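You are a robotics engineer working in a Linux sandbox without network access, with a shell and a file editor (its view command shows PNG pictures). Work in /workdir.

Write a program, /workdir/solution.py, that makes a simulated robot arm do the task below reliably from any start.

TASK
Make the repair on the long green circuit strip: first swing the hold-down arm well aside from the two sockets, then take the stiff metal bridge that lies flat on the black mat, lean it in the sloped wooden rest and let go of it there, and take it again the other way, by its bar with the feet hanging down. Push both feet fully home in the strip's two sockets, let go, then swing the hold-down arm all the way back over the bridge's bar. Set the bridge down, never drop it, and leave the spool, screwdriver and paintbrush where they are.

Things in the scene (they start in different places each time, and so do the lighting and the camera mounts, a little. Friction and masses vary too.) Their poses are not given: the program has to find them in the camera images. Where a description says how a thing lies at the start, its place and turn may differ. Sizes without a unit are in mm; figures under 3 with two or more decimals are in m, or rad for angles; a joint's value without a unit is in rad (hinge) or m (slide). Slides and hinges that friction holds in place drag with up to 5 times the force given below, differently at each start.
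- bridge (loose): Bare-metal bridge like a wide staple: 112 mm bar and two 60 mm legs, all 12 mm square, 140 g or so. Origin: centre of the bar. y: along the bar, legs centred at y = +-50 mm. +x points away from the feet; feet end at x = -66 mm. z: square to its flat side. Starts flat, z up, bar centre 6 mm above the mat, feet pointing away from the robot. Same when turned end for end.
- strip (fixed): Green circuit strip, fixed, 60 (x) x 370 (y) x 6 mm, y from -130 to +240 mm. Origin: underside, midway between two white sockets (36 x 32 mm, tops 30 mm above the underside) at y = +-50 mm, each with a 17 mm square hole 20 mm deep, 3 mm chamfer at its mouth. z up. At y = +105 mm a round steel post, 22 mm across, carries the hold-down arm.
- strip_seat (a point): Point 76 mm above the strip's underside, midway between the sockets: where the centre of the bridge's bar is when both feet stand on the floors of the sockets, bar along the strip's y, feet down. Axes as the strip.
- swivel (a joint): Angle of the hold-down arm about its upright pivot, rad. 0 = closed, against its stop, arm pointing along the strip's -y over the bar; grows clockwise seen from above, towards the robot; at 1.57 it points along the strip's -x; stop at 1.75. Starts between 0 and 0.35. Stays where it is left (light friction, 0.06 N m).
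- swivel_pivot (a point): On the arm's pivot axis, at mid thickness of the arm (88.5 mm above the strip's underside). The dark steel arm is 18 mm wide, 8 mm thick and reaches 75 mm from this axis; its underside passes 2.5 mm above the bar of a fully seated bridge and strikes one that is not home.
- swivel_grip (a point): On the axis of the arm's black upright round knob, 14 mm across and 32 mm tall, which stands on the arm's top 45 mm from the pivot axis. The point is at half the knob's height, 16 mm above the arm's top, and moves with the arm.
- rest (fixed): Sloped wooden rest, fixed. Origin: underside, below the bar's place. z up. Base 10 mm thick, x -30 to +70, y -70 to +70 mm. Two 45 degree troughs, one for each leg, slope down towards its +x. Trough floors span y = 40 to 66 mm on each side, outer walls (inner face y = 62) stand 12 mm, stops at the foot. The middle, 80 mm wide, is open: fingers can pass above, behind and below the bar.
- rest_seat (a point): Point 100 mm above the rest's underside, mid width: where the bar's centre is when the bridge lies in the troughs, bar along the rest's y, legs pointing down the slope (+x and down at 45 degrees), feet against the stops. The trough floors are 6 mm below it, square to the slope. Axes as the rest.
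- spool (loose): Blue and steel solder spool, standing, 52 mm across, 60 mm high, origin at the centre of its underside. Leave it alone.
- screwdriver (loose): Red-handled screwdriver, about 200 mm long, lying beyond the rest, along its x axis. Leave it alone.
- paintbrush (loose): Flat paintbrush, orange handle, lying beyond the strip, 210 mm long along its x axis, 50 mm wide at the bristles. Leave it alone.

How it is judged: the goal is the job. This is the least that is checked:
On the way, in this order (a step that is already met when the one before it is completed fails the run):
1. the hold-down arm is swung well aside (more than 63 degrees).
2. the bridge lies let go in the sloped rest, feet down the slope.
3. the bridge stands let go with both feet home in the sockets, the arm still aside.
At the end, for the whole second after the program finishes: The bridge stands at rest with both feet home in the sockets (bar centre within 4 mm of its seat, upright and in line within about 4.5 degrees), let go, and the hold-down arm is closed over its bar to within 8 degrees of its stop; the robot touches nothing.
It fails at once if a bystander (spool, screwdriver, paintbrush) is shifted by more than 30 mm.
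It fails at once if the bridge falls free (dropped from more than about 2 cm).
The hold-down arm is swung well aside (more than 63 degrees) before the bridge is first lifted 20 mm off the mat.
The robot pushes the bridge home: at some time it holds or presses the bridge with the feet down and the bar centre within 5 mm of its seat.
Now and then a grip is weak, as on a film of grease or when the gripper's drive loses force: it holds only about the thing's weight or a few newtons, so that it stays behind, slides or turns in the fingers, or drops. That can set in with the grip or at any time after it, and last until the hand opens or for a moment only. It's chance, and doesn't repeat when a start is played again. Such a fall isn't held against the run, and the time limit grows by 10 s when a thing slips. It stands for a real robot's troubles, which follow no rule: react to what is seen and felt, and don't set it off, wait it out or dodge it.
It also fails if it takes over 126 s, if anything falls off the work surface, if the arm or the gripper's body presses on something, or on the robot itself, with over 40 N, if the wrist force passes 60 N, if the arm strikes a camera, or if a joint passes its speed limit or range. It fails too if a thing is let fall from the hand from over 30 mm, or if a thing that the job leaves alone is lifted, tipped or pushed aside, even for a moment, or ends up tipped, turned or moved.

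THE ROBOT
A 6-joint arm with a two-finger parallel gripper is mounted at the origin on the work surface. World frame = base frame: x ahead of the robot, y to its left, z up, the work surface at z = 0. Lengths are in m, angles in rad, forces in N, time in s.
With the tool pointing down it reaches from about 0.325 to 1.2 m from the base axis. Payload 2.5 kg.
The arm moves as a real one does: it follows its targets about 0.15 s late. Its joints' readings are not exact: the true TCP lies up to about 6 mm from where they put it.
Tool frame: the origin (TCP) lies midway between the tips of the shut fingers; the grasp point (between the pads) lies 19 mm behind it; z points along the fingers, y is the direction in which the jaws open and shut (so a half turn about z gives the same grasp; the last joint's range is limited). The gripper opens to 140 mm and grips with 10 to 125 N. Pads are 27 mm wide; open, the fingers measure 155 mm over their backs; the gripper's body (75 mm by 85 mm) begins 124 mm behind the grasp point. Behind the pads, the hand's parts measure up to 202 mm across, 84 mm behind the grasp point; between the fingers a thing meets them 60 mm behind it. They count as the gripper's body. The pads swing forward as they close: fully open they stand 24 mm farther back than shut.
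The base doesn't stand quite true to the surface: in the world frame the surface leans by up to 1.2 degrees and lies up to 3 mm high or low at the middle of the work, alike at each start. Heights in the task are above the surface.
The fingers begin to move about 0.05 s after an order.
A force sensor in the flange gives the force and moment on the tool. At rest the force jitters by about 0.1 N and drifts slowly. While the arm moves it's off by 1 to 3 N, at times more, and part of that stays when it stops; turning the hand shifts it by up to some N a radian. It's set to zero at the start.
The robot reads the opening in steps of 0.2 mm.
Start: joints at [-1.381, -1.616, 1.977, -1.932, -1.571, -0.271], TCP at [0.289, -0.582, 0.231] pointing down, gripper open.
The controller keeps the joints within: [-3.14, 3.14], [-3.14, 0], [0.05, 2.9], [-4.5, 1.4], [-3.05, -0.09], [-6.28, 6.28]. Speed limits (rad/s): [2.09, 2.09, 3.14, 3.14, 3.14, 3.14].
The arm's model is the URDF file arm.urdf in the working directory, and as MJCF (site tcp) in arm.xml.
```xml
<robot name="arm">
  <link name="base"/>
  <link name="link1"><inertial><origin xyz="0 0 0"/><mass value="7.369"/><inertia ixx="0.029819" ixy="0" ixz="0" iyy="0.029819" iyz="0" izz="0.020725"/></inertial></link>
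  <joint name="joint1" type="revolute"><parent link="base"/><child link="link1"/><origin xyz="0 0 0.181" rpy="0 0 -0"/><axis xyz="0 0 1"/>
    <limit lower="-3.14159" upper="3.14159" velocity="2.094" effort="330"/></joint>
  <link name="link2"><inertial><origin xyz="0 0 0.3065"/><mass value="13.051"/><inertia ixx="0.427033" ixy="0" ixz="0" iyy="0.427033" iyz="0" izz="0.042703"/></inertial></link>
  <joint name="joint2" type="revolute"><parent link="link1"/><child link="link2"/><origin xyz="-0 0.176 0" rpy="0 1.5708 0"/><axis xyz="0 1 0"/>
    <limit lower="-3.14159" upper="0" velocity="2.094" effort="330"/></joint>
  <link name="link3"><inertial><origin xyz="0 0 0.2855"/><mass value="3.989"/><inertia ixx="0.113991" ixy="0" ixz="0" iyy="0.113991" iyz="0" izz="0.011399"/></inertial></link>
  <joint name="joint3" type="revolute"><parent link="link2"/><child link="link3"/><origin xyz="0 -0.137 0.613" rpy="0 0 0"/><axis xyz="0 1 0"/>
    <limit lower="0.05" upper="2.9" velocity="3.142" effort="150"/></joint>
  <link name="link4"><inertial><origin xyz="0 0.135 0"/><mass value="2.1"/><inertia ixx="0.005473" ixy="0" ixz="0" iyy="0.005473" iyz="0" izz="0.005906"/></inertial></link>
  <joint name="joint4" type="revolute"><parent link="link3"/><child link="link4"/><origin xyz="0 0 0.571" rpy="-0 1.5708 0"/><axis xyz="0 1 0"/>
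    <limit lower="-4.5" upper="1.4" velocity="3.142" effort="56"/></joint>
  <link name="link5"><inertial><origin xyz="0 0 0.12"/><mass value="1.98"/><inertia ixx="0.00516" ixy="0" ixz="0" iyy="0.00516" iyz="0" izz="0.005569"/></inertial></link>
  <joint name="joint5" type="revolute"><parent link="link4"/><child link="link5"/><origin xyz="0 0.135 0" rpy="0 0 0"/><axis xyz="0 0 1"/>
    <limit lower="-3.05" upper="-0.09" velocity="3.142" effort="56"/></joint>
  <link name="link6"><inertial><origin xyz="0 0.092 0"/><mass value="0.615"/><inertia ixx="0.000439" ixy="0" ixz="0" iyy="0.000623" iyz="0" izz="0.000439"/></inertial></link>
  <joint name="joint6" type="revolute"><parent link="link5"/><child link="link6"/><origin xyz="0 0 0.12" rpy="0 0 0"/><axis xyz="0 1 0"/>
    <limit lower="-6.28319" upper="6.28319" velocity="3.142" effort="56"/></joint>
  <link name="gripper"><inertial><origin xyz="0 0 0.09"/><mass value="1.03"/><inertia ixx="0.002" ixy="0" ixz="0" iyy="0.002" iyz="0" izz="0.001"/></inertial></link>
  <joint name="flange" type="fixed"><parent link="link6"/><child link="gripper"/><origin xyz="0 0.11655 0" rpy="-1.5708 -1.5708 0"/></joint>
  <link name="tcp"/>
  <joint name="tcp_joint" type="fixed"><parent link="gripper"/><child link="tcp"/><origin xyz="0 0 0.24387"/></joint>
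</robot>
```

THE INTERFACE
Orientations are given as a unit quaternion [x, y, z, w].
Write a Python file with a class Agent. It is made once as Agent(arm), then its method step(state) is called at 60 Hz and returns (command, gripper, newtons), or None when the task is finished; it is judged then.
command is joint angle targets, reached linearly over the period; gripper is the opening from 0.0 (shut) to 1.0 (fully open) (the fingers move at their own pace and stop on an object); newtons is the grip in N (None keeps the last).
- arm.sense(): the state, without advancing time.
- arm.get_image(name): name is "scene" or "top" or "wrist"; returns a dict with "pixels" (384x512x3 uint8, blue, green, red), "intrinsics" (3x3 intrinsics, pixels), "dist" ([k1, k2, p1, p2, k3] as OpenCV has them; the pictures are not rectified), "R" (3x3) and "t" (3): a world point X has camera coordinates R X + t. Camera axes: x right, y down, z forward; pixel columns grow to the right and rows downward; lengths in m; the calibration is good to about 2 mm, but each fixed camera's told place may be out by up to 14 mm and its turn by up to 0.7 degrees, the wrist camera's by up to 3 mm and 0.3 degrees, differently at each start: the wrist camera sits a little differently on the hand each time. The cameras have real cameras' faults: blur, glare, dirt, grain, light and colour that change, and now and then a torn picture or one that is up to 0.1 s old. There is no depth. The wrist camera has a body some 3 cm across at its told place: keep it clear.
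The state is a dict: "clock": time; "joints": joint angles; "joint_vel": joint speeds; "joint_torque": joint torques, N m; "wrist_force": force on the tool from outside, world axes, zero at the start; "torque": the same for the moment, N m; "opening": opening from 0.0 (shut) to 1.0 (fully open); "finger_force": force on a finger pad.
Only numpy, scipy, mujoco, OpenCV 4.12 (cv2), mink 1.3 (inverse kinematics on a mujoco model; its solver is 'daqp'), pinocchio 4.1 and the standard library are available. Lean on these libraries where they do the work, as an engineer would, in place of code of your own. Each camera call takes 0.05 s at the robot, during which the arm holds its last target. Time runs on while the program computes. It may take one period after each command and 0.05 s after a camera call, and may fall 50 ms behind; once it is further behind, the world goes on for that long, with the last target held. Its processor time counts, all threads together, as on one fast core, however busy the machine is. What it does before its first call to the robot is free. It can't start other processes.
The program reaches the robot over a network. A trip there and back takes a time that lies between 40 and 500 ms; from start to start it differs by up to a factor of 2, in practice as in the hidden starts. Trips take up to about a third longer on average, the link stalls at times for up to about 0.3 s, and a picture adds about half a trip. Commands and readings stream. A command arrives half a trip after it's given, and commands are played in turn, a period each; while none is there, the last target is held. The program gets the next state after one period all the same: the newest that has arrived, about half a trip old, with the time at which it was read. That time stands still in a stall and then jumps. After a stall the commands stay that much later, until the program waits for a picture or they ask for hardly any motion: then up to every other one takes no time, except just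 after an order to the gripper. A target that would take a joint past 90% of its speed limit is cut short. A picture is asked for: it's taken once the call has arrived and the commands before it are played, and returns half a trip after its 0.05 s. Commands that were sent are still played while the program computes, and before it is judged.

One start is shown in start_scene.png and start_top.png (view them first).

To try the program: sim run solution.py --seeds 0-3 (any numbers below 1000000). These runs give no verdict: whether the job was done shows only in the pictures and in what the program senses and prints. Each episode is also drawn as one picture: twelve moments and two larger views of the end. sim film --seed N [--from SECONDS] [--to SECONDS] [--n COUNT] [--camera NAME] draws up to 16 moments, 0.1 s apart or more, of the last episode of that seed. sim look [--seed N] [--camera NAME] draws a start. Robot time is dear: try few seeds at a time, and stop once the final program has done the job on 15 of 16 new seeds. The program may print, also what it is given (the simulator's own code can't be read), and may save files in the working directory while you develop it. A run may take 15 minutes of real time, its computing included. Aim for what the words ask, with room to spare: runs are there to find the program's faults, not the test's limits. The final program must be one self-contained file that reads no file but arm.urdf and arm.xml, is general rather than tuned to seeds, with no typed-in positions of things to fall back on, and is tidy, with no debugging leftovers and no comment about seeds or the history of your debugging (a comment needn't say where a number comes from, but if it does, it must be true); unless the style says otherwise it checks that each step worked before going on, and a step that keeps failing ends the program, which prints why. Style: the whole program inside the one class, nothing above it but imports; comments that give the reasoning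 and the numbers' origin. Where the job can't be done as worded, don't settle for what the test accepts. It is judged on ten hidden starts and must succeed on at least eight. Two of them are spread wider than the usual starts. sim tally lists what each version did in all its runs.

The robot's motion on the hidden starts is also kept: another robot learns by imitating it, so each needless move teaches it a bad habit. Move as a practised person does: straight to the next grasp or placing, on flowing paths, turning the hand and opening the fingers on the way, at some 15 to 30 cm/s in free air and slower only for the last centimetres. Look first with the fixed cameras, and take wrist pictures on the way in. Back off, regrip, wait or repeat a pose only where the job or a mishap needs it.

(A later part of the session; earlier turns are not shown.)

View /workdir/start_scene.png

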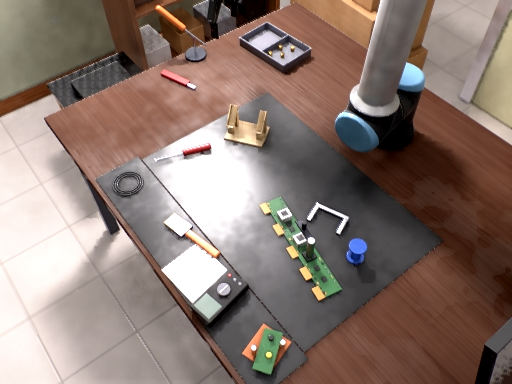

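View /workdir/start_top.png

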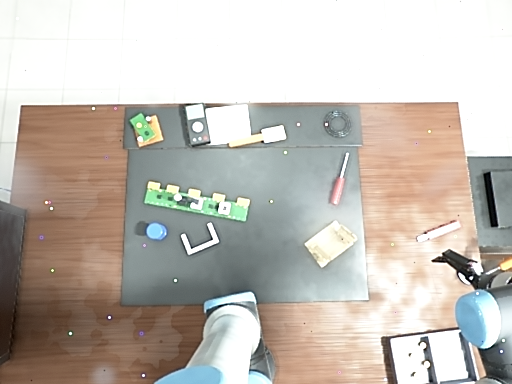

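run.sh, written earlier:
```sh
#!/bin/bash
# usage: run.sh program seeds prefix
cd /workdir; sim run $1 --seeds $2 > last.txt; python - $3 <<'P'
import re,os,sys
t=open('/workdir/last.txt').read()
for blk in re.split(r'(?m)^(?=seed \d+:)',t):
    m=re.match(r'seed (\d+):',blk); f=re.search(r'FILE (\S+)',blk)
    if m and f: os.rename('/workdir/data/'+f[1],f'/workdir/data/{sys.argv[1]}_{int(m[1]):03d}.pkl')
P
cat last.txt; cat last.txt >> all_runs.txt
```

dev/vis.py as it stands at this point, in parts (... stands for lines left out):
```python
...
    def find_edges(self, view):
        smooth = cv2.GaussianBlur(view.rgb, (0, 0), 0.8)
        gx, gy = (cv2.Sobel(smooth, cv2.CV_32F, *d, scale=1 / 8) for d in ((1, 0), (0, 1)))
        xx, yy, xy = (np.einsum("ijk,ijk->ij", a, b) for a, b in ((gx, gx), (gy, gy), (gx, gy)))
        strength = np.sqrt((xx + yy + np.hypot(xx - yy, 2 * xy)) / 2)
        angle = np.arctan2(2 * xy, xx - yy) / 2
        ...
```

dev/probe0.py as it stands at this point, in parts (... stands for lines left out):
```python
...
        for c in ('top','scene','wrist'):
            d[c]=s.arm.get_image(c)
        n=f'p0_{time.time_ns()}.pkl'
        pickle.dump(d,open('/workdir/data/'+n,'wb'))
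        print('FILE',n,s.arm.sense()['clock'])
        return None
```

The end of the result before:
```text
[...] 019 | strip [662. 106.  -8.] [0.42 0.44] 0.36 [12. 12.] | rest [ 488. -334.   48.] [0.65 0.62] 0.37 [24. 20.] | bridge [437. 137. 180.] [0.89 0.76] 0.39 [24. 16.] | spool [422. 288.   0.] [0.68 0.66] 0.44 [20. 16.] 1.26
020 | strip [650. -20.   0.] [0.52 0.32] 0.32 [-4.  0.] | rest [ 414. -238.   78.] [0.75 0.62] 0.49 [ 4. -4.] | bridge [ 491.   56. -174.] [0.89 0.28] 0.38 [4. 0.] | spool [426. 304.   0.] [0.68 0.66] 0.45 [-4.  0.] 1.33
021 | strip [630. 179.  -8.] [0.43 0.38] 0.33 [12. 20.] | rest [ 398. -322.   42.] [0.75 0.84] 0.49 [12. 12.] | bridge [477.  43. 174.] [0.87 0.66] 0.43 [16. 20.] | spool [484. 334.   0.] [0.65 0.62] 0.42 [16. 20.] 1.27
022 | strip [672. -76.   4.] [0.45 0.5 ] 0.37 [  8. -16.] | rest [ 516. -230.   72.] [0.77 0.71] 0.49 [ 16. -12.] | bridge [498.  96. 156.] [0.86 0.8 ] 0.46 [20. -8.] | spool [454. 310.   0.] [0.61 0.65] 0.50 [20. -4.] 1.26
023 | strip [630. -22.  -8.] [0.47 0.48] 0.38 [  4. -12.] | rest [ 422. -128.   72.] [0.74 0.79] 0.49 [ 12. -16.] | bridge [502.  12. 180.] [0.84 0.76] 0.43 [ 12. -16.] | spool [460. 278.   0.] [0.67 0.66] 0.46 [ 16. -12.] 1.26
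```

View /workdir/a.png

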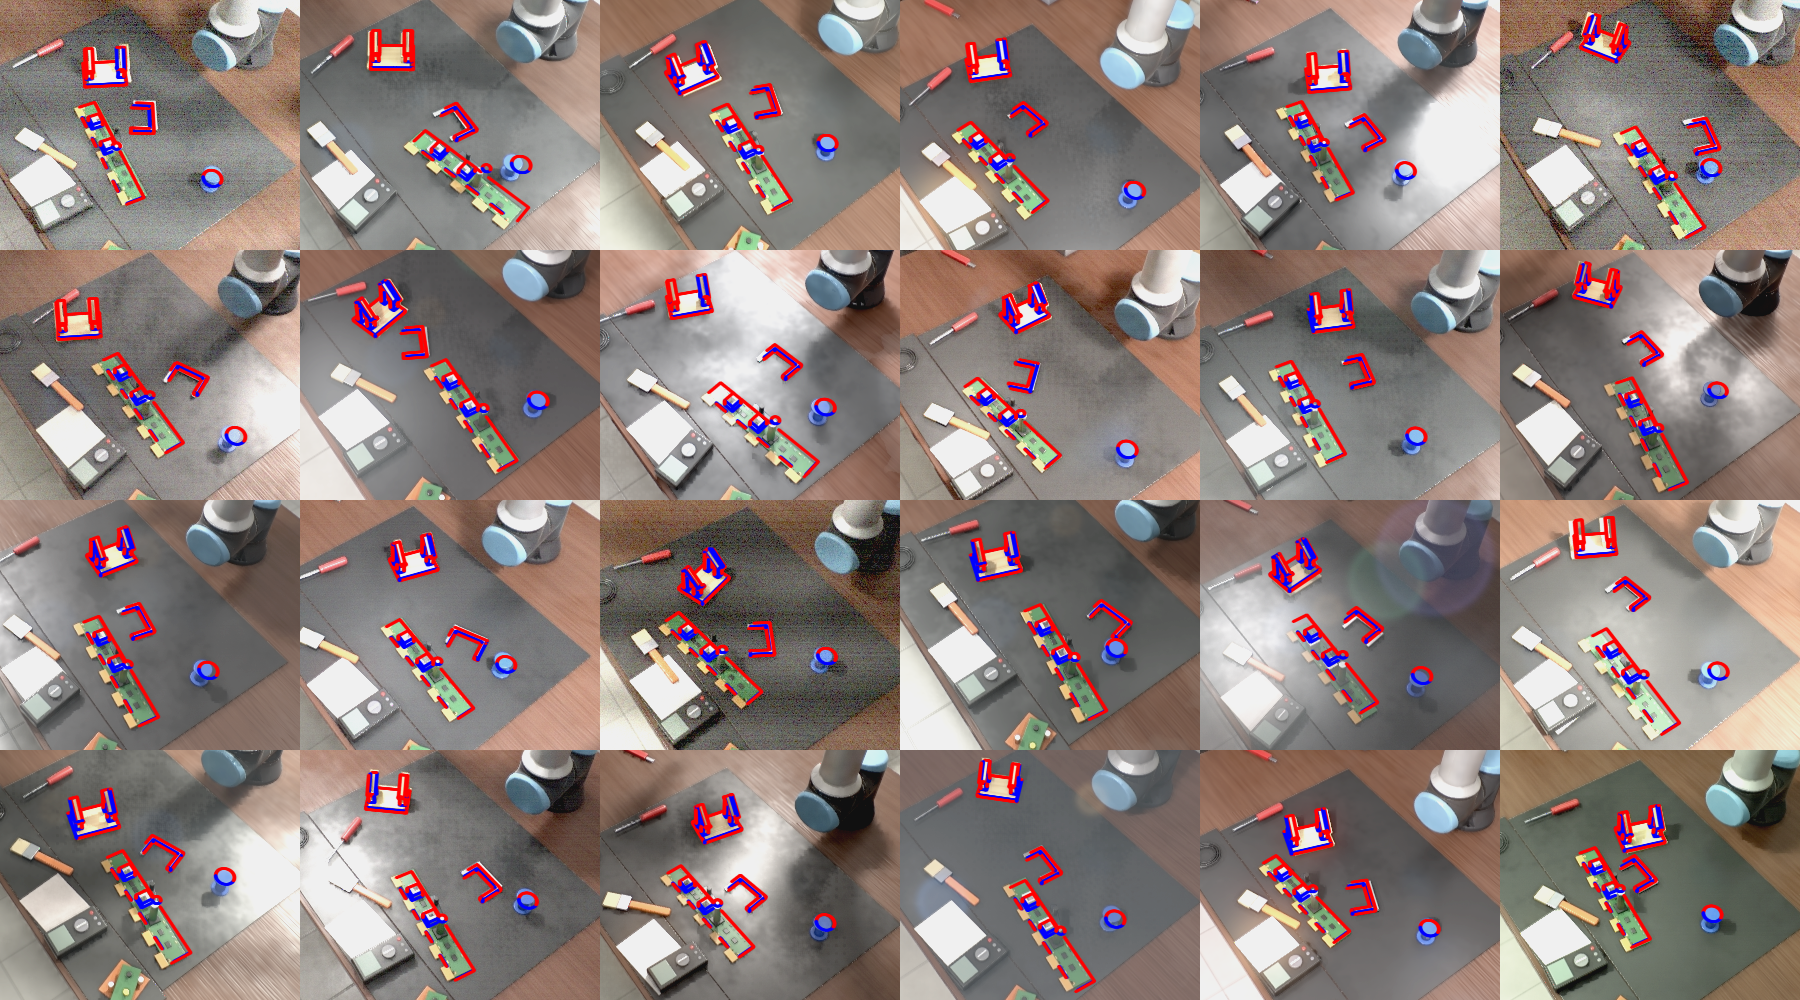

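```bash
cd /workdir; cat > solution.py <<'E'
import itertools
from types import SimpleNamespace

import cv2
import mink
import mujoco
import numpy as np
from scipy.ndimage import map_coordinates
from scipy.spatial import cKDTree
from scipy.spatial.transform import Rotation


class Agent:
    """Swings the hold-down arm aside, turns the bridge by way of the rest, seats it, closes the arm.

    The job is a generator that yields one command a period. Poses are 4x4 matrices in m.
    """

    class Mishap(Exception):
        """A step did not work; the job looks again and goes on from what it finds."""

    RATE = 60
    STROKE = 0.14
    JOINT_SPEED = 0.6 * np.array([2.09, 2.09, 3.14, 3.14, 3.14, 3.14])
    FAST, NEAR, CREEP = 0.27, 0.10, 0.015
    TURN_SPEED = 1.3
    BAR, KNOB = 0.012, 0.014
    GAP = 0.044
    ASIDE = 1.45
    CELL = 0.004
    BODIES = ("strip", "swivel", "rest", "bridge", "spool", "hand")

    def __init__(self, arm):
        cv2.setNumThreads(1)
        self.arm = arm
        self.ik = mink.Configuration(mujoco.MjModel.from_xml_path("arm.xml"))
        self.reach = mink.FrameTask("tcp", "site", position_cost=1.0, orientation_cost=1.0)
        self.limits = [mink.ConfigurationLimit(self.ik.model)]
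        self.build_scene()
        self.LEANING = self.pose((0, 0, 0.100), "YZ", (np.pi / 4, np.pi))
        self.SEATED = self.pose((0, 0, 0.076), "YZ", (np.pi / 2, np.pi))
        down = self.pose(axes="ZX", angles=(np.pi / 2, np.pi))
        self.FLAT_GRIP = down @ self.pose((0, 0, 0.0035))
        self.BAR_GRIP = self.pose(axes="y", angles=np.pi / 2) @ down @ self.pose((0, 0, 0.019))
        self.KNOB_GRIP = self.pose((0, -0.045, 0.013), "z", np.pi) @ down
        self.at = {}
        self.angle = 0.175
        self.held = None
        self.gap, self.newtons = self.STROKE, 20.0
        self.commands = self.job()

    def step(self, state):
        self.state = state
        return next(self.commands, None)

    # ------------------------------------------------------------------ the job

    def job(self):
        self.q = np.array(self.state["joints"])
        try:
            self.survey()
            yield from self.open_arm()
            yield from self.take_flat()
            yield from self.lean()
            yield from self.take_upright()
            yield from self.insert()
            yield from self.close_arm()
        except self.Mishap as why:
            print("Giving up:", why)

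    def survey(self):
        views = [self.picture("top"), self.picture("scene")]
        self.calibrate_wrist()
        circle = np.radians(np.arange(0, 360, 6))
        middle = np.array([0.6, 0, 0])
        bridge, score, spots = self.search(views, "bridge", middle + (0, 0, 0.006), circle, 6)
        self.at["bridge"] = bridge
        for view, spot in zip(views, spots):
            view.T[:3, 3] += bridge[:3, 3] - spot
        self.at["strip"], _, _ = self.search(views, "strip", middle, np.radians(np.arange(-60, 61, 4)), 2)
        self.at["spool"], _, _ = self.search(views, "spool", middle, [0.0], 2)
        rest, _, _ = self.search(views, "rest", middle, circle[::3], 3)
        self.at["rest"], _, _ = self.search(views, "rest", rest[:3, 3], circle, 2)

    def knob_grip(self, angle):
        return self.swivel(angle) @ self.KNOB_GRIP

    def swivel(self, angle):
        return self.at["strip"] @ self.pose((0, 0.105, 0.0885), "z", -angle)

    def open_arm(self):
        yield from self.travel(self.raised(self.knob_grip(self.angle), 0.06), 0.06)
        view = yield from self.look()
        before = self.at["strip"]
        self.at["strip"], score = self.fit(view, "strip", before, 0.035, 0.08, (0.02, 0.02, 0.006, 0.012, 0.012, 0.1))
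        self.shift(("bridge", "rest", "spool"), self.at["strip"][:3, 3] - before[:3, 3])
        self.angle = self.read_angle(view, -0.04, 0.45)
        yield from self.swing(self.ASIDE)

    def shift(self, names, by):
        for name in names:
            self.at[name] = self.pose(by) @ self.at[name]

    def swing(self, goal):
        grip = self.knob_grip(self.angle)
        yield from self.move([(self.raised(grip, 0.035), self.NEAR * 1.5), (grip, self.NEAR)], self.GAP, limit=15)
        yield from self.close(15, self.KNOB)
        arc = [(self.knob_grip(a), self.NEAR) for a in np.linspace(self.angle, goal, 25)[1:]]
        yield from self.move(arc, limit=25)
        self.angle = goal
        yield from self.release()

    def take_flat(self):
        yield from self.travel(self.raised(self.at["bridge"] @ self.FLAT_GRIP, 0.07), 0.06, leave=0.035)
        view = yield from self.look()
        before = self.at["bridge"]
        self.at["bridge"], score = self.fit(view, "bridge", before, 0.025, 0.12, (0.02, 0.02, 0.004, 0.01, 0.01, 0.1))
        self.shift(("rest", "spool"), self.at["bridge"][:3, 3] - before[:3, 3])
        grip = self.at["bridge"] @ self.FLAT_GRIP
        yield from self.move([(self.raised(grip, 0.025), self.NEAR * 1.5), (grip, self.NEAR * 0.7)], 0.036, limit=12)
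        yield from self.close(60, self.BAR)
        self.held = np.linalg.inv(self.FLAT_GRIP)

    def lean(self):
        place = self.at["rest"] @ self.LEANING @ self.FLAT_GRIP
        yield from self.travel(self.raised(place, 0.04), leave=0.03)
        view = yield from self.look()
        self.see_held(view)
        self.at["rest"], score = self.fit(view, "rest", self.at["rest"], 0.025, 0.16, (0.02, 0.02, 0.004, 0.01, 0.01, 0.1))
        place = self.at["rest"] @ self.LEANING @ np.linalg.inv(self.held)
        yield from self.move([(self.raised(place, 0.02), self.NEAR), (self.raised(place, 0.005), self.NEAR * 0.6),
                              (self.raised(place, -0.004), self.CREEP)], limit=5)
        self.at["bridge"] = self.at["rest"] @ self.LEANING
        yield from self.release()

    def take_upright(self):
        grip = self.at["bridge"] @ self.BAR_GRIP
        back = self.tcp() @ self.pose((0, 0, -0.012))
        yield from self.move([(back, self.NEAR), (grip @ self.pose((0, 0, -0.035)), self.FAST)], 0.056)
        view = yield from self.look()
        rest, score = self.fit(view, "rest", self.at["rest"], 0.008, 0, (0.004, 0.004, 0.004, 0.01, 0.01, 0.01))
        self.at["rest"] = rest
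        self.at["bridge"], score = self.fit(view, "bridge", rest @ self.LEANING, 0.006, 0, (0.002, 0.002, 0.002, 0.01, 0.01, 0.01))
        grip = self.at["bridge"] @ self.BAR_GRIP
        yield from self.move([(grip, self.NEAR)], 0.036, limit=12)
        yield from self.close(40, self.BAR)
        self.held = np.linalg.inv(self.BAR_GRIP)

    def insert(self):
        place = self.at["strip"] @ self.SEATED @ self.BAR_GRIP
        yield from self.travel(self.raised(place, 0.04), leave=0.03)
        view = yield from self.look()
        self.see_held(view)
        self.at["strip"], score = self.fit(view, "strip", self.at["strip"], 0.008, 0, (0.004, 0.004, 0.002, 0.005, 0.005, 0.005))
        place = self.at["strip"] @ self.SEATED @ np.linalg.inv(self.held)
        yield from self.move([(self.raised(place, 0.026), self.NEAR * 0.6), (self.raised(place, 0.004), self.CREEP * 2),
                              (self.raised(place, -0.004), self.CREEP * 0.7)], limit=10)
        self.at["bridge"] = self.at["strip"] @ self.SEATED
        yield from self.release()

    def close_arm(self):
        yield from self.travel(self.raised(self.knob_grip(self.angle), 0.04), leave=0.04)
        view = yield from self.look()
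        self.read_angle(view, 1.1, 1.75)
        yield from self.swing(0.0)
        yield from self.move([(self.raised(self.tcp(), 0.06), self.NEAR * 1.5)])
        view = yield from self.look()
        self.fit(view, "bridge", self.at["bridge"], 0.006, 0, (0.003, 0.003, 0.003, 0.03, 0.03, 0.03))
        self.read_angle(view, -0.1, 0.45)

    # ------------------------------------------------------------------ motion

    @staticmethod
    def pose(xyz=(0, 0, 0), axes="z", angles=0.0):
        T = np.eye(4)
        T[:3, :3] = Rotation.from_euler(axes, angles).as_matrix()
        T[:3, 3] = xyz
        return T

    def raised(self, T, height):
        return self.pose((0, 0, height)) @ T

    def tcp(self, q=None):
        self.ik.update(self.q if q is None else q)
        return self.ik.get_transform_frame_to_world("tcp", "site").as_matrix()

    def command(self):
        return self.q, self.gap / self.STROKE, self.newtons

    def wait(self, seconds):
        for _ in range(round(seconds * self.RATE)):
            yield self.command()

    def between(self, A, B, spacing):
        """Poses from A (left out) to B: straight, with heading and tilt changing evenly."""
        a, b = (Rotation.from_matrix(T[:3, :3] * (1, -1, -1)).as_euler("ZYX") for T in (A, B))
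        for e in (a, b):
            e[0] -= 2 * np.pi * (e[0] > np.pi / 2)
        n = 1 + int(max(np.linalg.norm(B[:3, 3] - A[:3, 3]), 0.15 * np.linalg.norm(b - a)) / spacing)
        return [self.pose(A[:3, 3] + u * (B - A)[:3, 3], "ZYX", a + u * (b - a) + (0, 0, np.pi))
                for u in np.arange(1, n + 1) / n]

    def trajectory(self, legs):
        last = self.tcp()
        knots, times = [self.q], [0.0]
        for goal, speed in legs:
            for T in self.between(last, goal, 0.012):
                self.reach.set_target(mink.SE3.from_matrix(T))
                for _ in range(3):
                    self.ik.integrate_inplace(mink.solve_ik(self.ik, [self.reach], 1.0, "daqp", 1e-9, limits=self.limits), 1.0)
                if np.linalg.norm(self.reach.compute_error(self.ik)) > 0.002:
                    raise self.Mishap("the pose is out of the arm's reach")
                turn = Rotation.from_matrix(T[:3, :3] @ last[:3, :3].T).magnitude()
                times.append(times[-1] + max(np.linalg.norm((T - last)[:3, 3]) / speed, turn / self.TURN_SPEED,
                                             *np.abs(self.ik.q - knots[-1]) / self.JOINT_SPEED, 1e-4))
                knots.append(self.ik.q)
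                last = T
        window = np.hanning(24)[1:-1]
        ticks = np.arange(2 - len(window), times[-1] * self.RATE + len(window)) / self.RATE
        return np.column_stack([np.convolve(np.interp(ticks, times, joint), window / window.sum(), "valid")
                                for joint in np.transpose(knots)])

    def force(self):
        return np.array(self.state["wrist_force"]) - self.zero

    def move(self, legs, gap=None, limit=None):
        path = self.trajectory(legs)
        self.zero = np.array(self.state["wrist_force"])
        gaps = np.linspace(self.gap, self.gap if gap is None else gap, len(path))
        for self.q, self.gap in zip(path, gaps):
            yield self.command()
            if limit and np.linalg.norm(self.force()) > limit:
                self.q = np.array(self.state["joints"])
                return True
        return False

    def travel(self, goal, gap=None, leave=0.0):
        start = self.tcp()
        best = (-1, None)
        heights = (0, 0.025, 0.05, 0.08, 0.12)
        for up, down in sorted(itertools.product(heights, heights), key=sum):
            corners = [start, self.raised(start, leave + up), self.raised(goal, down), goal]
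            room = 0.02
            for T in (T for A, B in zip(corners[1:], corners[2:]) for T in self.between(A, B, 0.015)):
                room = min(room, self.clearance(T, max(self.gap, gap or 0)))
                if room < best[0]:
                    break
            if room > best[0] + 0.001:
                best = (room, corners)
            if room >= 0.012:
                break
        _, lift, over, _ = best[1]
        yield from self.move([(lift, 0.15), (over, self.FAST), (goal, 0.2)], gap)

    def opening(self):
        return self.state["opening"] * self.STROKE

    def close(self, newtons, width):
        self.gap, self.newtons = 0.0, newtons
        for _ in range(2 * self.RATE):
            yield self.command()
            if self.opening() < width + 0.002 and self.state["finger_force"] > 0.5 * newtons:
                return
        raise self.Mishap("no grip")

    def release(self):
        self.gap, self.held = self.GAP, None
        for _ in range(2 * self.RATE):
            yield self.command()
            if self.opening() > 0.02:
                return

    # ------------------------------------------------------------------ model of the scene

    def build_scene(self):
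        spec = mujoco.MjSpec()

        def box(body, x, y, z, frame=np.eye(4), drawn=True):
            lo, hi = np.sort([x, y, z]).T / 1000
            body.add_geom(type=mujoco.mjtGeom.mjGEOM_BOX, size=(hi - lo) / 2, group=int(not drawn),
                          pos=(frame @ np.r_[(hi + lo) / 2, 1])[:3],
                          quat=Rotation.from_matrix(frame[:3, :3]).as_quat(scalar_first=True))

        def cylinder(body, y, z, radius):
            body.add_geom(type=mujoco.mjtGeom.mjGEOM_CYLINDER, size=np.array([radius, np.ptp(z) / 2, 0]) / 1000,
                          pos=np.array([0, y, np.mean(z)]) / 1000)

        strip, swivel, rest, bridge, spool, hand = (spec.worldbody.add_body(name=n, mocap=True) for n in self.BODIES)
        box(strip, (-30, 30), (-130, 240), (0, 6))
        cylinder(strip, 105, (6, 97), 10.5)
        for y in (-110, -26, 55, 137, 220):
            box(strip, (25, 47), (y - 20, y + 20), (0, 12), drawn=False)
        box(swivel, (-9, 9), (-75, 0), (-4, 4))
        cylinder(swivel, -45, (4, 36), 7)
        box(rest, (-30, 70), (-70, 70), (0, 10))
        box(bridge, (-6, 6), (-56, 56), (-6, 6))
        cylinder(spool, 0, (0, 60), 26)
        box(hand, (-38, 38), (-43, 43), (-244, -178), drawn=False)
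        box(hand, (-12, 12), (-43, 43), (-178, -143), drawn=False)
        slope = self.pose((0, 0, 0.1), "y", np.pi / 4)
        for s in (1, -1):
            box(strip, (-18, 18), (34 * s, 66 * s), (6, 30))
            box(bridge, (-66, -6), (44 * s, 56 * s), (-6, 6))
            box(rest, (-8, 71), (40 * s, 66 * s), (-12, -6), slope)
            box(rest, (-8, 71), (62 * s, 66 * s), (-6, 6), slope)
            box(rest, (66, 71), (40 * s, 62 * s), (-6, 4), slope)
            box(rest, (-14, 2), (44 * s, 64 * s), (10, 82))
            box(rest, (28, 44), (44 * s, 64 * s), (10, 42))
            outer = hand.add_body(pos=[0, 0.0306 * s, -0.1783])
            inner = hand.add_body(pos=[0, 0.0127 * s, -0.1718])
            finger = outer.add_body(pos=[0, 0, 0.1])
            for link, sign in ((outer, -s), (inner, -s), (finger, s)):
                link.add_joint(axis=[sign, 0, 0])
            box(outer, (-15, 15), (-7, 7), (0, 90), self.pose((0, 0.0264 * s, 0.0176), "x", 0.31 * s), drawn=False)
            box(inner, (-19, 19), (-7, 7), (0, 107), drawn=False)
            box(finger, (-14, 14), (-20 * s, 6 * s), (-6, 14), drawn=False)
            box(finger, (-13.5, 13.5), (-25.2 * s, -18.7 * s), (13.3, 78.3))
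        self.model = spec.compile()
        self.data = mujoco.MjData(self.model)
        self.owner = np.array([self.model.body(b).name for b in self.model.body_rootid[self.model.geom_bodyid]])
        self.drawn = self.model.geom_group == 0
        self.edges = [self.geom_edges(g) for g in range(self.model.ngeom)]

    def geom_edges(self, g):
        """Points 2 mm apart on a box's edges or a cylinder's top rim, and the edge's direction at each."""
        size = self.model.geom_size[g]
        if self.model.geom_type[g] == mujoco.mjtGeom.mjGEOM_CYLINDER:
            a = np.arange(0, 2 * np.pi, 0.002 / size[0])
            return (np.c_[size[0] * np.cos(a), size[0] * np.sin(a), size[1] + 0 * a],
                    np.c_[-np.sin(a), np.cos(a), 0 * a])
        points, tangents = [], []
        for k, corner in itertools.product(range(3), itertools.product((1.0, -1.0), repeat=2)):
            n = round(size[k] / 0.001)
            p = np.tile(np.insert(corner, k, 0), (n, 1))
            p[:, k] = (2 * np.arange(n) + 1) / n - 1
            points.append(p * size)
            tangents.append(np.tile(np.eye(3)[k], (n, 1)))
        return np.vstack(points), np.vstack(tangents)

    def arrange(self, poses, gap=0.0):
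        for k, name in enumerate(self.BODIES):
            T = poses.get(name)
            self.data.mocap_pos[k] = (0, 0, -10) if T is None else T[:3, 3]
            if T is not None:
                mujoco.mju_mat2Quat(self.data.mocap_quat[k], T[:3, :3].ravel())
        self.data.qpos[:] = np.arcsin((gap / 2 - 0.0054) / 0.1)
        mujoco.mj_kinematics(self.model, self.data)
        mujoco.mj_comPos(self.model, self.data)

    def scene(self, hand):
        poses = dict(self.at, hand=hand)
        if "strip" in poses:
            poses["swivel"] = self.swivel(self.angle)
        if self.held is not None:
            poses["bridge"] = hand @ self.held
        return poses

    def clearance(self, hand, gap):
        self.arrange(self.scene(hand), gap if self.held is None else self.BAR)
        moving = (self.owner == "hand") | ((self.owner == "bridge") & (self.held is not None))
        centre, radius = self.data.geom_xpos, self.model.geom_rbound
        apart = np.linalg.norm(centre[:, None] - centre, axis=2) - radius[:, None] - radius
        pairs = np.argwhere((apart < 0.02) & moving[:, None] & ~moving)
        return min([0.02] + [mujoco.mj_geomDistance(self.model, self.data, a, b, 0.02, None) for a, b in pairs])

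    # ------------------------------------------------------------------ pictures

    def picture(self, camera):
        shot = self.arm.get_image(camera)
        self.state = self.arm.sense()
        median = cv2.medianBlur(shot["pixels"], 3)
        clean = np.where(cv2.absdiff(shot["pixels"], median) > 90, median, shot["pixels"])
        colour = cv2.undistort(clean.astype(np.float32), shot["intrinsics"], shot["dist"])
        white = max(float(np.percentile(median[::4, ::4], 99)), 10)
        T = np.eye(4)
        T[:3, :3], T[:3, 3] = shot["R"].T, -shot["R"].T @ shot["t"]
        return SimpleNamespace(colour=(colour / white + 0.03) ** 0.75, K=shot["intrinsics"], T=T,
                               hand=self.tcp(self.state["joints"]), gap=self.opening())

    def calibrate_wrist(self):
        view = self.picture("wrist")
        self.find_edges(view)
        self.told_mount = np.linalg.inv(view.hand) @ view.T
        hand, score = self.fit(view, "hand", view.hand, 0.005, 0, (0.002, 0.002, 0.002, 0.003, 0.003, 0.003))
        self.mount = np.linalg.inv(hand) @ view.T

    def look(self):
        yield from self.wait(0.2)
        view = self.picture("wrist")
        view.hand = view.T @ np.linalg.inv(self.told_mount)
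        view.T = view.hand @ self.mount
        self.find_edges(view)
        return view

    @staticmethod
    def project(view, points):
        c = (points - view.T[:3, 3]) @ view.T[:3, :3] @ view.K.T
        return c[..., :2] / np.maximum(c[..., 2:], 1e-3)

    # ------------------------------------------------------------------ coarse search

    @staticmethod
    def likeness(plan, name):
        blue, green, red = cv2.split(plan)

        def above(channel, cells, full):
            bump = cv2.morphologyEx(channel, cv2.MORPH_TOPHAT, np.ones((cells, cells), np.uint8))
            return np.clip((bump - np.median(bump)) / full, 0, 1)

        if name == "strip":
            return above(green - np.maximum(red, blue), 25, 0.12)
        if name == "spool":
            return above(blue - red, 25, 0.25)
        if name == "rest":
            return (above(np.minimum(red, green) - blue, 55, 0.1) + above(green, 55, 0.3)) / 2
        return above(np.minimum(blue, red), 7, 0.2)

    def stencil(self, view, name, T):
        self.arrange({name: T})
        half, eye = 70, view.T[:3, 3]
        mask = np.zeros((2 * half + 1,) * 2, np.uint8)
        signs = np.array(list(itertools.product((1, -1), repeat=3)))
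        for g in np.flatnonzero((self.owner == name) & self.drawn):
            ray = self.model.geom_aabb[g, 3:] * signs @ self.data.geom_xmat[g].reshape(3, 3).T + self.data.geom_xpos[g] - eye
            flat = (eye + ray * (T[2, 3] - eye[2]) / ray[:, 2:] - T[:3, 3])[:, 1::-1] / self.CELL + half
            cv2.fillConvexPoly(mask, cv2.convexHull(np.round(flat * 16).astype(np.int32)), 1, shift=4)
        ring = cv2.dilate(mask, np.ones((7, 7), np.uint8)) - mask
        x, y, w, h = cv2.boundingRect(ring)
        return (mask / mask.sum() - ring / ring.sum())[y:y + h, x:x + w].astype(np.float32), (half - x, half - y)

    def search(self, views, name, near, yaws, slack):
        x, y = np.mgrid[0.2:1.0:self.CELL, -0.6:0.6:self.CELL]
        grid = np.dstack([x, y, near[2] + 0 * x])
        scores = []
        for view in views:
            plan = cv2.remap(cv2.GaussianBlur(view.colour, (0, 0), 0.6), self.project(view, grid).astype(np.float32),
                             None, cv2.INTER_LINEAR, borderMode=cv2.BORDER_REPLICATE)
            like = self.likeness(plan, name)
            stencils = (self.stencil(view, name, self.pose(near, "z", yaw)) for yaw in yaws)
            scores.append([cv2.filter2D(like, -1, k, anchor=a, borderType=cv2.BORDER_CONSTANT) for k, a in stencils])
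        spread = np.ones((2 * slack + 1,) * 2, np.uint8)
        total = sum(np.array([cv2.dilate(s, spread) for s in per_yaw]) for per_yaw in scores)
        k, i, j = np.unravel_index(total.argmax(), total.shape)
        window = np.s_[max(i - slack, 0):i + slack + 1, max(j - slack, 0):j + slack + 1]
        spots = [grid[window].reshape(-1, 3)[per_yaw[k][window].argmax()] for per_yaw in scores]
        return self.pose(np.mean(spots, axis=0), "z", yaws[k]), total.max() / len(views), spots

    # ------------------------------------------------------------------ fine fit

    def find_edges(self, view):
        smooth = cv2.GaussianBlur(view.colour, (0, 0), 0.8)
        gx, gy = (cv2.Sobel(smooth, cv2.CV_32F, *d, scale=1 / 8) for d in ((1, 0), (0, 1)))
        xx, yy, xy = (np.einsum("ijk,ijk->ij", a, b) for a, b in ((gx, gx), (gy, gy), (gx, gy)))
        strength = np.sqrt((xx + yy + np.hypot(xx - yy, 2 * xy)) / 2)
        noise = max(np.median(strength[::3, ::3]), 0.004)
        v, u = np.nonzero(strength > 2.5 * noise)
        angle, mid = np.arctan2(2 * xy[v, u], (xx - yy)[v, u]) / 2, strength[v, u]
        n = np.c_[np.cos(angle), np.sin(angle)]
        fore, back = (map_coordinates(strength, [v + s * n[:, 1], u + s * n[:, 0]], order=1, mode="nearest")
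                      for s in (1, -1))
        ridge = (mid > fore) & (mid >= back)
        v, u, n, mid, fore, back = (a[ridge] for a in (v, u, n, mid, fore, back))
        view.spot = np.c_[u, v] + n * ((fore - back) / (2 * (2 * mid - fore - back)))[:, None]
        view.uphill = n * np.where(gx[v, u].sum(1) * n[:, 0] + gy[v, u].sum(1) * n[:, 1] < 0, -1, 1)[:, None]
        view.weight = mid ** 2 / (mid ** 2 + (3 * noise + 0.04) ** 2)
        view.maps = np.zeros((8,) + strength.shape, np.float32)
        for k, layer in enumerate(view.maps):
            layer[v, u] = view.weight * (n @ [np.cos(k * np.pi / 8), np.sin(k * np.pi / 8)]) ** 16
            layer[:] = cv2.GaussianBlur(cv2.dilate(layer, np.ones((3, 3))), (0, 0), 1.0)

    def outline(self, view, name, T):
        self.arrange({**self.scene(view.hand), name: T}, view.gap)
        mine = (self.owner == name) & self.drawn
        frames = [(self.edges[g], self.data.geom_xmat[g].reshape(3, 3), self.data.geom_xpos[g]) for g in np.flatnonzero(mine)]
        points = np.vstack([e[0] @ R.T + p for e, R, p in frames])
        tangents = np.vstack([e[1] @ R.T for e, R, _ in frames])
        eye = view.T[:3, 3].copy()
        ray = points - eye
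        distance = np.linalg.norm(ray, axis=1)
        side = np.cross(ray, tangents)
        across = np.linalg.norm(side, axis=1)
        side *= 0.0003 / (across[:, None] + 1e-9)
        rays = np.vstack([ray + side, ray - side])
        rays /= np.linalg.norm(rays, axis=1, keepdims=True)
        n = len(rays)
        hit, length, normal = np.zeros(n, np.int32), np.zeros(n), np.zeros(3 * n)
        mujoco.mj_multiRay(self.model, self.data, eye, rays.ravel(), None, True, -1, hit, length, normal, n, 5.0)
        own = ((hit >= 0) & mine[hit]).reshape(2, -1)
        beyond = np.where(hit < 0, 9, length).reshape(2, -1) - distance
        normal = normal.reshape(2, -1, 3)
        uv = self.project(view, points)
        seen = ((np.abs(beyond.min(0)) < 0.002) & np.where(beyond[0] < beyond[1], *own) & (across > 0.3 * distance)
                & ((np.ptp(beyond, axis=0) > 0.003) | ((normal[0] * normal[1]).sum(1) < 0.8))
                & (uv > 3).all(1) & (uv < np.array(view.colour.shape[1::-1]) - 4).all(1))
        return (points[seen] - T[:3, 3]) @ T[:3, :3], tangents[seen] @ T[:3, :3], ~own.all(0)[seen]

    def trace(self, view, T, points, tangents):
        world = points @ T[:3, :3].T + T[:3, 3]
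        uv = self.project(view, world)
        along = self.project(view, world + 1e-4 * tangents @ T[:3, :3].T) - uv
        return world, uv, along[:, ::-1] * (-1, 1) / np.linalg.norm(along, axis=1, keepdims=True)

    @staticmethod
    def agreement(view, uv, normals, shifts=np.zeros((1, 2), int)):
        k = np.round(np.arctan2(normals[:, 1], normals[:, 0]) * 8 / np.pi).astype(int) % 8
        u, v = np.round(uv).astype(int).T
        _, rows, columns = view.maps.shape
        return view.maps[k, (v + shifts[:, 1:]).clip(0, rows - 1), (u + shifts[:, :1]).clip(0, columns - 1)].mean(1)

    def scan(self, view, T, points, tangents, reach, stride, turns, lifts):
        eye, few = view.T[:3, 3], slice(None, None, 1 + len(points) // 300)
        middle = T[:3, :3] @ points.mean(0) + T[:3, 3]
        r = int(reach * view.K[0, 0] / ((middle - eye) @ view.T[:3, 2]) / stride + 1)
        shifts = np.mgrid[-r:r + 1, -r:r + 1].reshape(2, -1).T * stride
        found = []
        for turn, lift in itertools.product(turns, lifts):
            centre = middle + (middle - eye) * lift / np.linalg.norm(middle - eye)
            trial = self.pose(centre, "z", turn) @ self.pose(-middle) @ T
            score = self.agreement(view, *self.trace(view, trial, points[few], tangents[few])[1:], shifts)
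            found.append((score.max(), shifts[score.argmax()], centre, trial))
        _, shift, centre, T = max(found, key=lambda f: f[0])
        ray = view.T[:3, :3] @ np.linalg.solve(view.K, np.r_[self.project(view, centre) + shift, 1])
        return self.pose(eye + ray * (centre - eye)[2] / ray[2] - centre) @ T

    def fit(self, view, name, prior, reach, turn, sigma, axes=np.eye(3)):
        points, tangents, rim = self.outline(view, name, prior)
        if rim.sum() < 20:
            return prior, 0.0
        T = self.scan(view, prior, points[rim], tangents[rim], reach, 2, np.linspace(-turn, turn, 1 + 2 * round(turn / 0.04)), [0])
        T = self.scan(view, T, points[rim], tangents[rim], 0.003, 1, [-0.02, 0, 0.02] if turn else [0], np.linspace(-1.5, 1.5, 7) * sigma[2])

        def keyed(uv, n):
            return np.c_[uv, 4 * (n[:, 0] ** 2 - n[:, 1] ** 2), 8 * n[:, 0] * n[:, 1]]

        frame = np.eye(7)
        frame[:3, :3] = frame[3:6, 3:6] = axes
        stiffness = frame / np.r_[sigma, 0.3] ** 2 @ frame.T
        keys, bloom = keyed(view.spot, view.uphill), 0.0
        for gates in ((4, 4, 3, 3), (2.5, 2, 2, 1.5, 1.5, 1.5)):
            points, tangents, rim = self.outline(view, name, T)
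            if rim.sum() < 20:
                return prior, 0.0
            uv = self.trace(view, T, points, tangents)[1]
            near = np.flatnonzero(np.isfinite(cKDTree(uv).query(view.spot, distance_upper_bound=8)[0]))
            for gate in gates:
                world, uv, normals = self.trace(view, T, points, tangents)
                distance, j = cKDTree(keyed(uv, normals)).query(keys[near], distance_upper_bound=gate + 2)
                e, j = near[np.isfinite(distance)], j[np.isfinite(distance)]
                n, offset = normals[j], view.spot[e] - uv[j]
                facing = (view.uphill[e] * n).sum(1)
                miss = (offset * n).sum(1) + bloom * np.sign(facing)
                beside = np.abs(offset[:, 0] * n[:, 1] - offset[:, 1] * n[:, 0]) < 2
                w = 0.7 * view.weight[e] * np.clip(1 - (miss / gate) ** 2, 0, 1) ** 2 * beside * (np.abs(facing) > 0.92)
                w *= np.where(rim[j], 1, 0.1 if gate > 2.5 else 0.5)
                c = (world[j] - view.T[:3, 3]) @ view.T[:3, :3]
                g = n * np.diag(view.K)[:2] / c[:, 2:]
                g = np.c_[g, -(g * c[:, :2]).sum(1) / c[:, 2]] @ view.T[:3, :3].T
                J = np.c_[g, np.cross(world[j] - T[:3, 3], g), -np.sign(facing)]
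                drift = np.r_[(T - prior)[:3, 3], Rotation.from_matrix(T[:3, :3] @ prior[:3, :3].T).as_rotvec(), bloom]
                x = np.linalg.solve(J.T @ (J * w[:, None]) + stiffness, J.T @ (w * miss) - stiffness @ drift)
                T[:3, 3] += x[:3]
                T[:3, :3] = Rotation.from_rotvec(x[3:6]).as_matrix() @ T[:3, :3]
                bloom += x[6]
        return T, rim[np.unique(j[(np.abs(miss) < 1) & (w > 0.02)])].sum() / rim.sum()

    def see_held(self, view):
        T, score = self.fit(view, "bridge", view.hand @ self.held, 0.004, 0, (0.003, 0.001, 0.002, 0.01, 0.015, 0.005), view.hand[:3, :3])
        self.held = np.linalg.inv(view.hand) @ T

    def read_angle(self, view, low, high):
        angles = np.arange(low, high, 0.015)
        scores = []
        for angle in angles:
            T = self.swivel(angle)
            points, tangents, _ = self.outline(view, "swivel", T)
            scores.append(self.agreement(view, *self.trace(view, T, points, tangents)[1:])[0] if len(points) else 0)
        return angles[np.argmax(np.convolve(scores, [1, 2, 1], "same"))]
E
cat > dev/wrap.py <<'E'

import pickle as _pk, time as _tm, traceback as _tb
_Base = Agent
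def _show(T): return np.array2string(np.r_[T[:3,3]*1e3,Rotation.from_matrix(T[:3,:3]).as_euler('xyz',degrees=True)],precision=1,suppress_small=True,floatmode='fixed')
class _Arm:
    def __init__(s,arm,o): s.arm=arm; s.o=o
    def sense(s): return s.arm.sense()
    def get_image(s,c):
        im=s.arm.get_image(c); s.o.shots.append((c,im,s.arm.sense())); return im
class Agent(_Base):
    def __init__(s,arm):
        s.shots=[]; s.log=[]; s.fits=[]; s.marks=[]; s.name=f'r_{_tm.time_ns()}.pkl'; s.saved=0
        super().__init__(_Arm(arm,s))
    def say(s,*a): s.marks.append((len(s.log),s.state['clock'],' '.join(map(str,a))))
    def save(s):
        with open('/workdir/data/'+s.name,'wb') as f: _pk.dump(dict(shots=s.shots,log=s.log,fits=s.fits,marks=s.marks),f)
    def step(s,st):
        if not s.log: print('FILE',s.name)
        try: r=super().step(st)
        except Exception: print(_tb.format_exc()); r=None
        if r is not None: s.log.append((st,r))
        if r is None or len(s.shots)>s.saved and len(s.shots)>4: s.saved=len(s.shots); s.save()
        return r
    def fit(s,view,name,prior,*a,**k):
        T,q=super().fit(view,name,prior,*a,**k)
        s.fits.append(dict(shot=len(s.shots)-1,name=name,prior=prior.copy(),T=T.copy(),q=q,a=a,k=k,at=dict(s.at),held=s.held,angle=s.angle,cam=view.T.copy(),hand=view.hand.copy(),gap=view.gap))
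        s.say('  fit',name,f'{q:.2f}',_show(T),'d',_show(np.linalg.inv(prior)@T)); return T,q
    def read_angle(s,*a):
        r=super().read_angle(*a); s.say('  angle',np.round(r,3)); return r
def _wrap(n):
    f=getattr(_Base,n)
    def g(s,*a,**k):
        s.say(n)
        try: r=yield from f(s,*a,**k)
        except _Base.Mishap as e: s.say('  MISHAP in',n,e); raise
        if r is not None and n!='look': s.say('  ->',n,r)
        return r
    setattr(Agent,n,g)
import inspect as _in
for _n,_f in list(vars(_Base).items()):
    if _in.isgeneratorfunction(_f) and _n not in('job','wait','look'): _wrap(_n)
E
cat > dev/go.sh <<'E'
#!/bin/bash
cd /workdir; cat solution.py dev/wrap.py $2 > dev/logged.py; dev/run.sh dev/logged.py $1 run
E
chmod +x dev/go.sh
cat > dev/rep.py <<'E'
import sys,pickle,numpy as np,cv2
sys.path.insert(0,'/workdir')
from solution import *
np.set_printoptions(precision=1,suppress=True,linewidth=170)
class Fake:
    def get_image(s,c): return s.shot[1]
    def sense(s): return s.shot[2]
A=Agent(Fake())
def show(T): return np.r_[T[:3,3]*1e3,Rotation.from_matrix(T[:3,:3]).as_euler('xyz',degrees=True)]
def load(s): return pickle.load(open(f'/workdir/data/run_{int(s):03d}.pkl','rb'))
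def view_of(D,f):
    A.arm.shot=D['shots'][f['shot']]; v=A.picture(A.arm.shot[0]); v.T=f['cam'];v.hand=f['hand'];v.gap=f['gap']; A.find_edges(v)
    A.at=dict(f['at']);A.held=f['held'];A.angle=f['angle']; return v
def draw(v,items,f=2,crop=(220,250)):
    im=cv2.resize((v.colour*235).clip(0,255).astype(np.uint8),None,fx=f,fy=f,interpolation=cv2.INTER_CUBIC);U=[np.array([[256,192]])]
    for name,T in items:
        P,D,rim=A.outline(v,name,T)
        if not len(P): continue
        uv=A.trace(v,T,P,D)[1];U=[uv]
        for p,s in zip(uv,rim): cv2.circle(im,tuple(np.round(((p+.5)*f-.5)*16).astype(int)),8,(0,0,255) if s else (255,0,0),-1,cv2.LINE_AA,4)
    c=(U[0].min(0)+U[0].max(0))/2
    x=int(np.clip(c[0]-crop[0]/2,0,512-crop[0])); y=int(np.clip(c[1]-crop[1]/2,0,384-crop[1]))
    return im[y*f:(y+crop[1])*f,x*f:(x+crop[0])*f].copy()
def sheet(L,n):
    L=L+[0*L[0]]*(-len(L)%n); return np.vstack([np.hstack(L[i:i+n]) for i in range(0,len(L),n)])
def plot(D,t0=0,t1=1e9):
    S=[l for l in D['log'] if t0<=l[0]['clock']<=t1]; t=np.array([l[0]['clock'] for l in S]); W=1800
    im=np.full((900,W,3),255,np.uint8); X=((t-t[0])/(t[-1]-t[0])*(W-1)).astype(int)
    def line(y,row,lo,hi,c): cv2.polylines(im,[np.c_[X,(row*300+299-(np.clip(y,lo,hi)-lo)/(hi-lo)*299)].astype(np.int32)],False,c,1)
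    F=np.array([l[0]['wrist_force'] for l in S])
    for y in range(-30,31,10): line(0*t+y,0,-40,40,(220,220,220))
    for k,c in enumerate([(0,0,255),(0,160,0),(255,0,0)]): line(F[:,k],0,-40,40,c)
    line(np.array([l[0]['opening']*140 for l in S]),1,0,80,(0,0,0)); line(np.array([l[1][1]*140 for l in S]),1,0,80,(170,170,170)); line(np.array([l[0]['finger_force'] for l in S]),1,0,80,(0,0,255))
    P=np.array([A.tcp(l[0]['joints'])[:3,3] for l in S]);line(P[:,2],2,0,.3,(255,0,0))
    C=np.array([A.tcp(l[1][0])[:3,3] for l in S]);line(C[:,2],2,0,.3,(170,170,170))
    line(np.r_[0,np.linalg.norm(np.diff(P,axis=0),axis=1)/np.maximum(np.diff(t),1/60)],2,0,.4,(0,160,0))
    for s in range(int(t[0])+1,int(t[-1])+1):
        x=int((s-t[0])/(t[-1]-t[0])*(W-1)); cv2.putText(im,str(s),(x,310),0,.4,(0,0,0))
    return im
if __name__=='__main__':
    D=load(sys.argv[1])
    for i,c,m in D['marks']:
        if m not in('move',): print(f'{c:6.2f} {m}')
    L=[]
    for f in D['fits']:
        v=view_of(D,f); im=draw(v,[(f['name'],f['T'])]); cv2.putText(im,f"{f['name']} {f['q']:.2f} t={D['shots'][f['shot']][2]['clock']:.1f}",(5,20),0,.6,(0,255,255),2); L.append(im)
    cv2.imwrite('/workdir/a.png',sheet(L[1:],4)); cv2.imwrite('/workdir/b.png',plot(D))
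E
dev/go.sh 4; python dev/rep.py 4
```

```text
seed 4: ran (15.53 s, 1.51 s of it while the program computed)
  peaks (forces smoothed over 0.04 s; joint_speed as a share of its limit): {'wrist_N': 26.43, 'joint_speed': 0.66}
  printed:
    FILE r_1799213720153669750.pkl
    Giving up: no grip
seed 4 drawn, picture: /workdir/pics/film_29_4.png
1 run
  1.05   fit hand 0.80 [ 290.9 -583.0  229.0 -179.9   -0.0  -63.4] d [ 1.5 -1.3  2.2  0.1  0.0 -0.2]
  1.05 open_arm
  1.05 travel
  5.42   -> move False
  6.19   fit strip 0.92 [634.4   2.4  25.3   0.7  -2.0  -9.6] d [16.7 10.1 25.3  0.7 -2.0  2.4]
  6.19   angle 0.065
  6.19 swing
  7.13   -> move False
  7.13 close
  8.52   -> move True
  8.52 release
  8.90 take_flat
  8.90 travel
 10.25   -> move False
 10.86   fit bridge 0.95 [458.7 100.1  25.3   0.3  -0.0 176.7] d [ 1.3  4.5 -6.0  0.3 -0.0  2.7]
 11.95   -> move False
 11.95 close
 13.98   MISHAP in close no grip
 13.98   MISHAP in take_flat no grip
```

View /workdir/a.png

View /workdir/b.png

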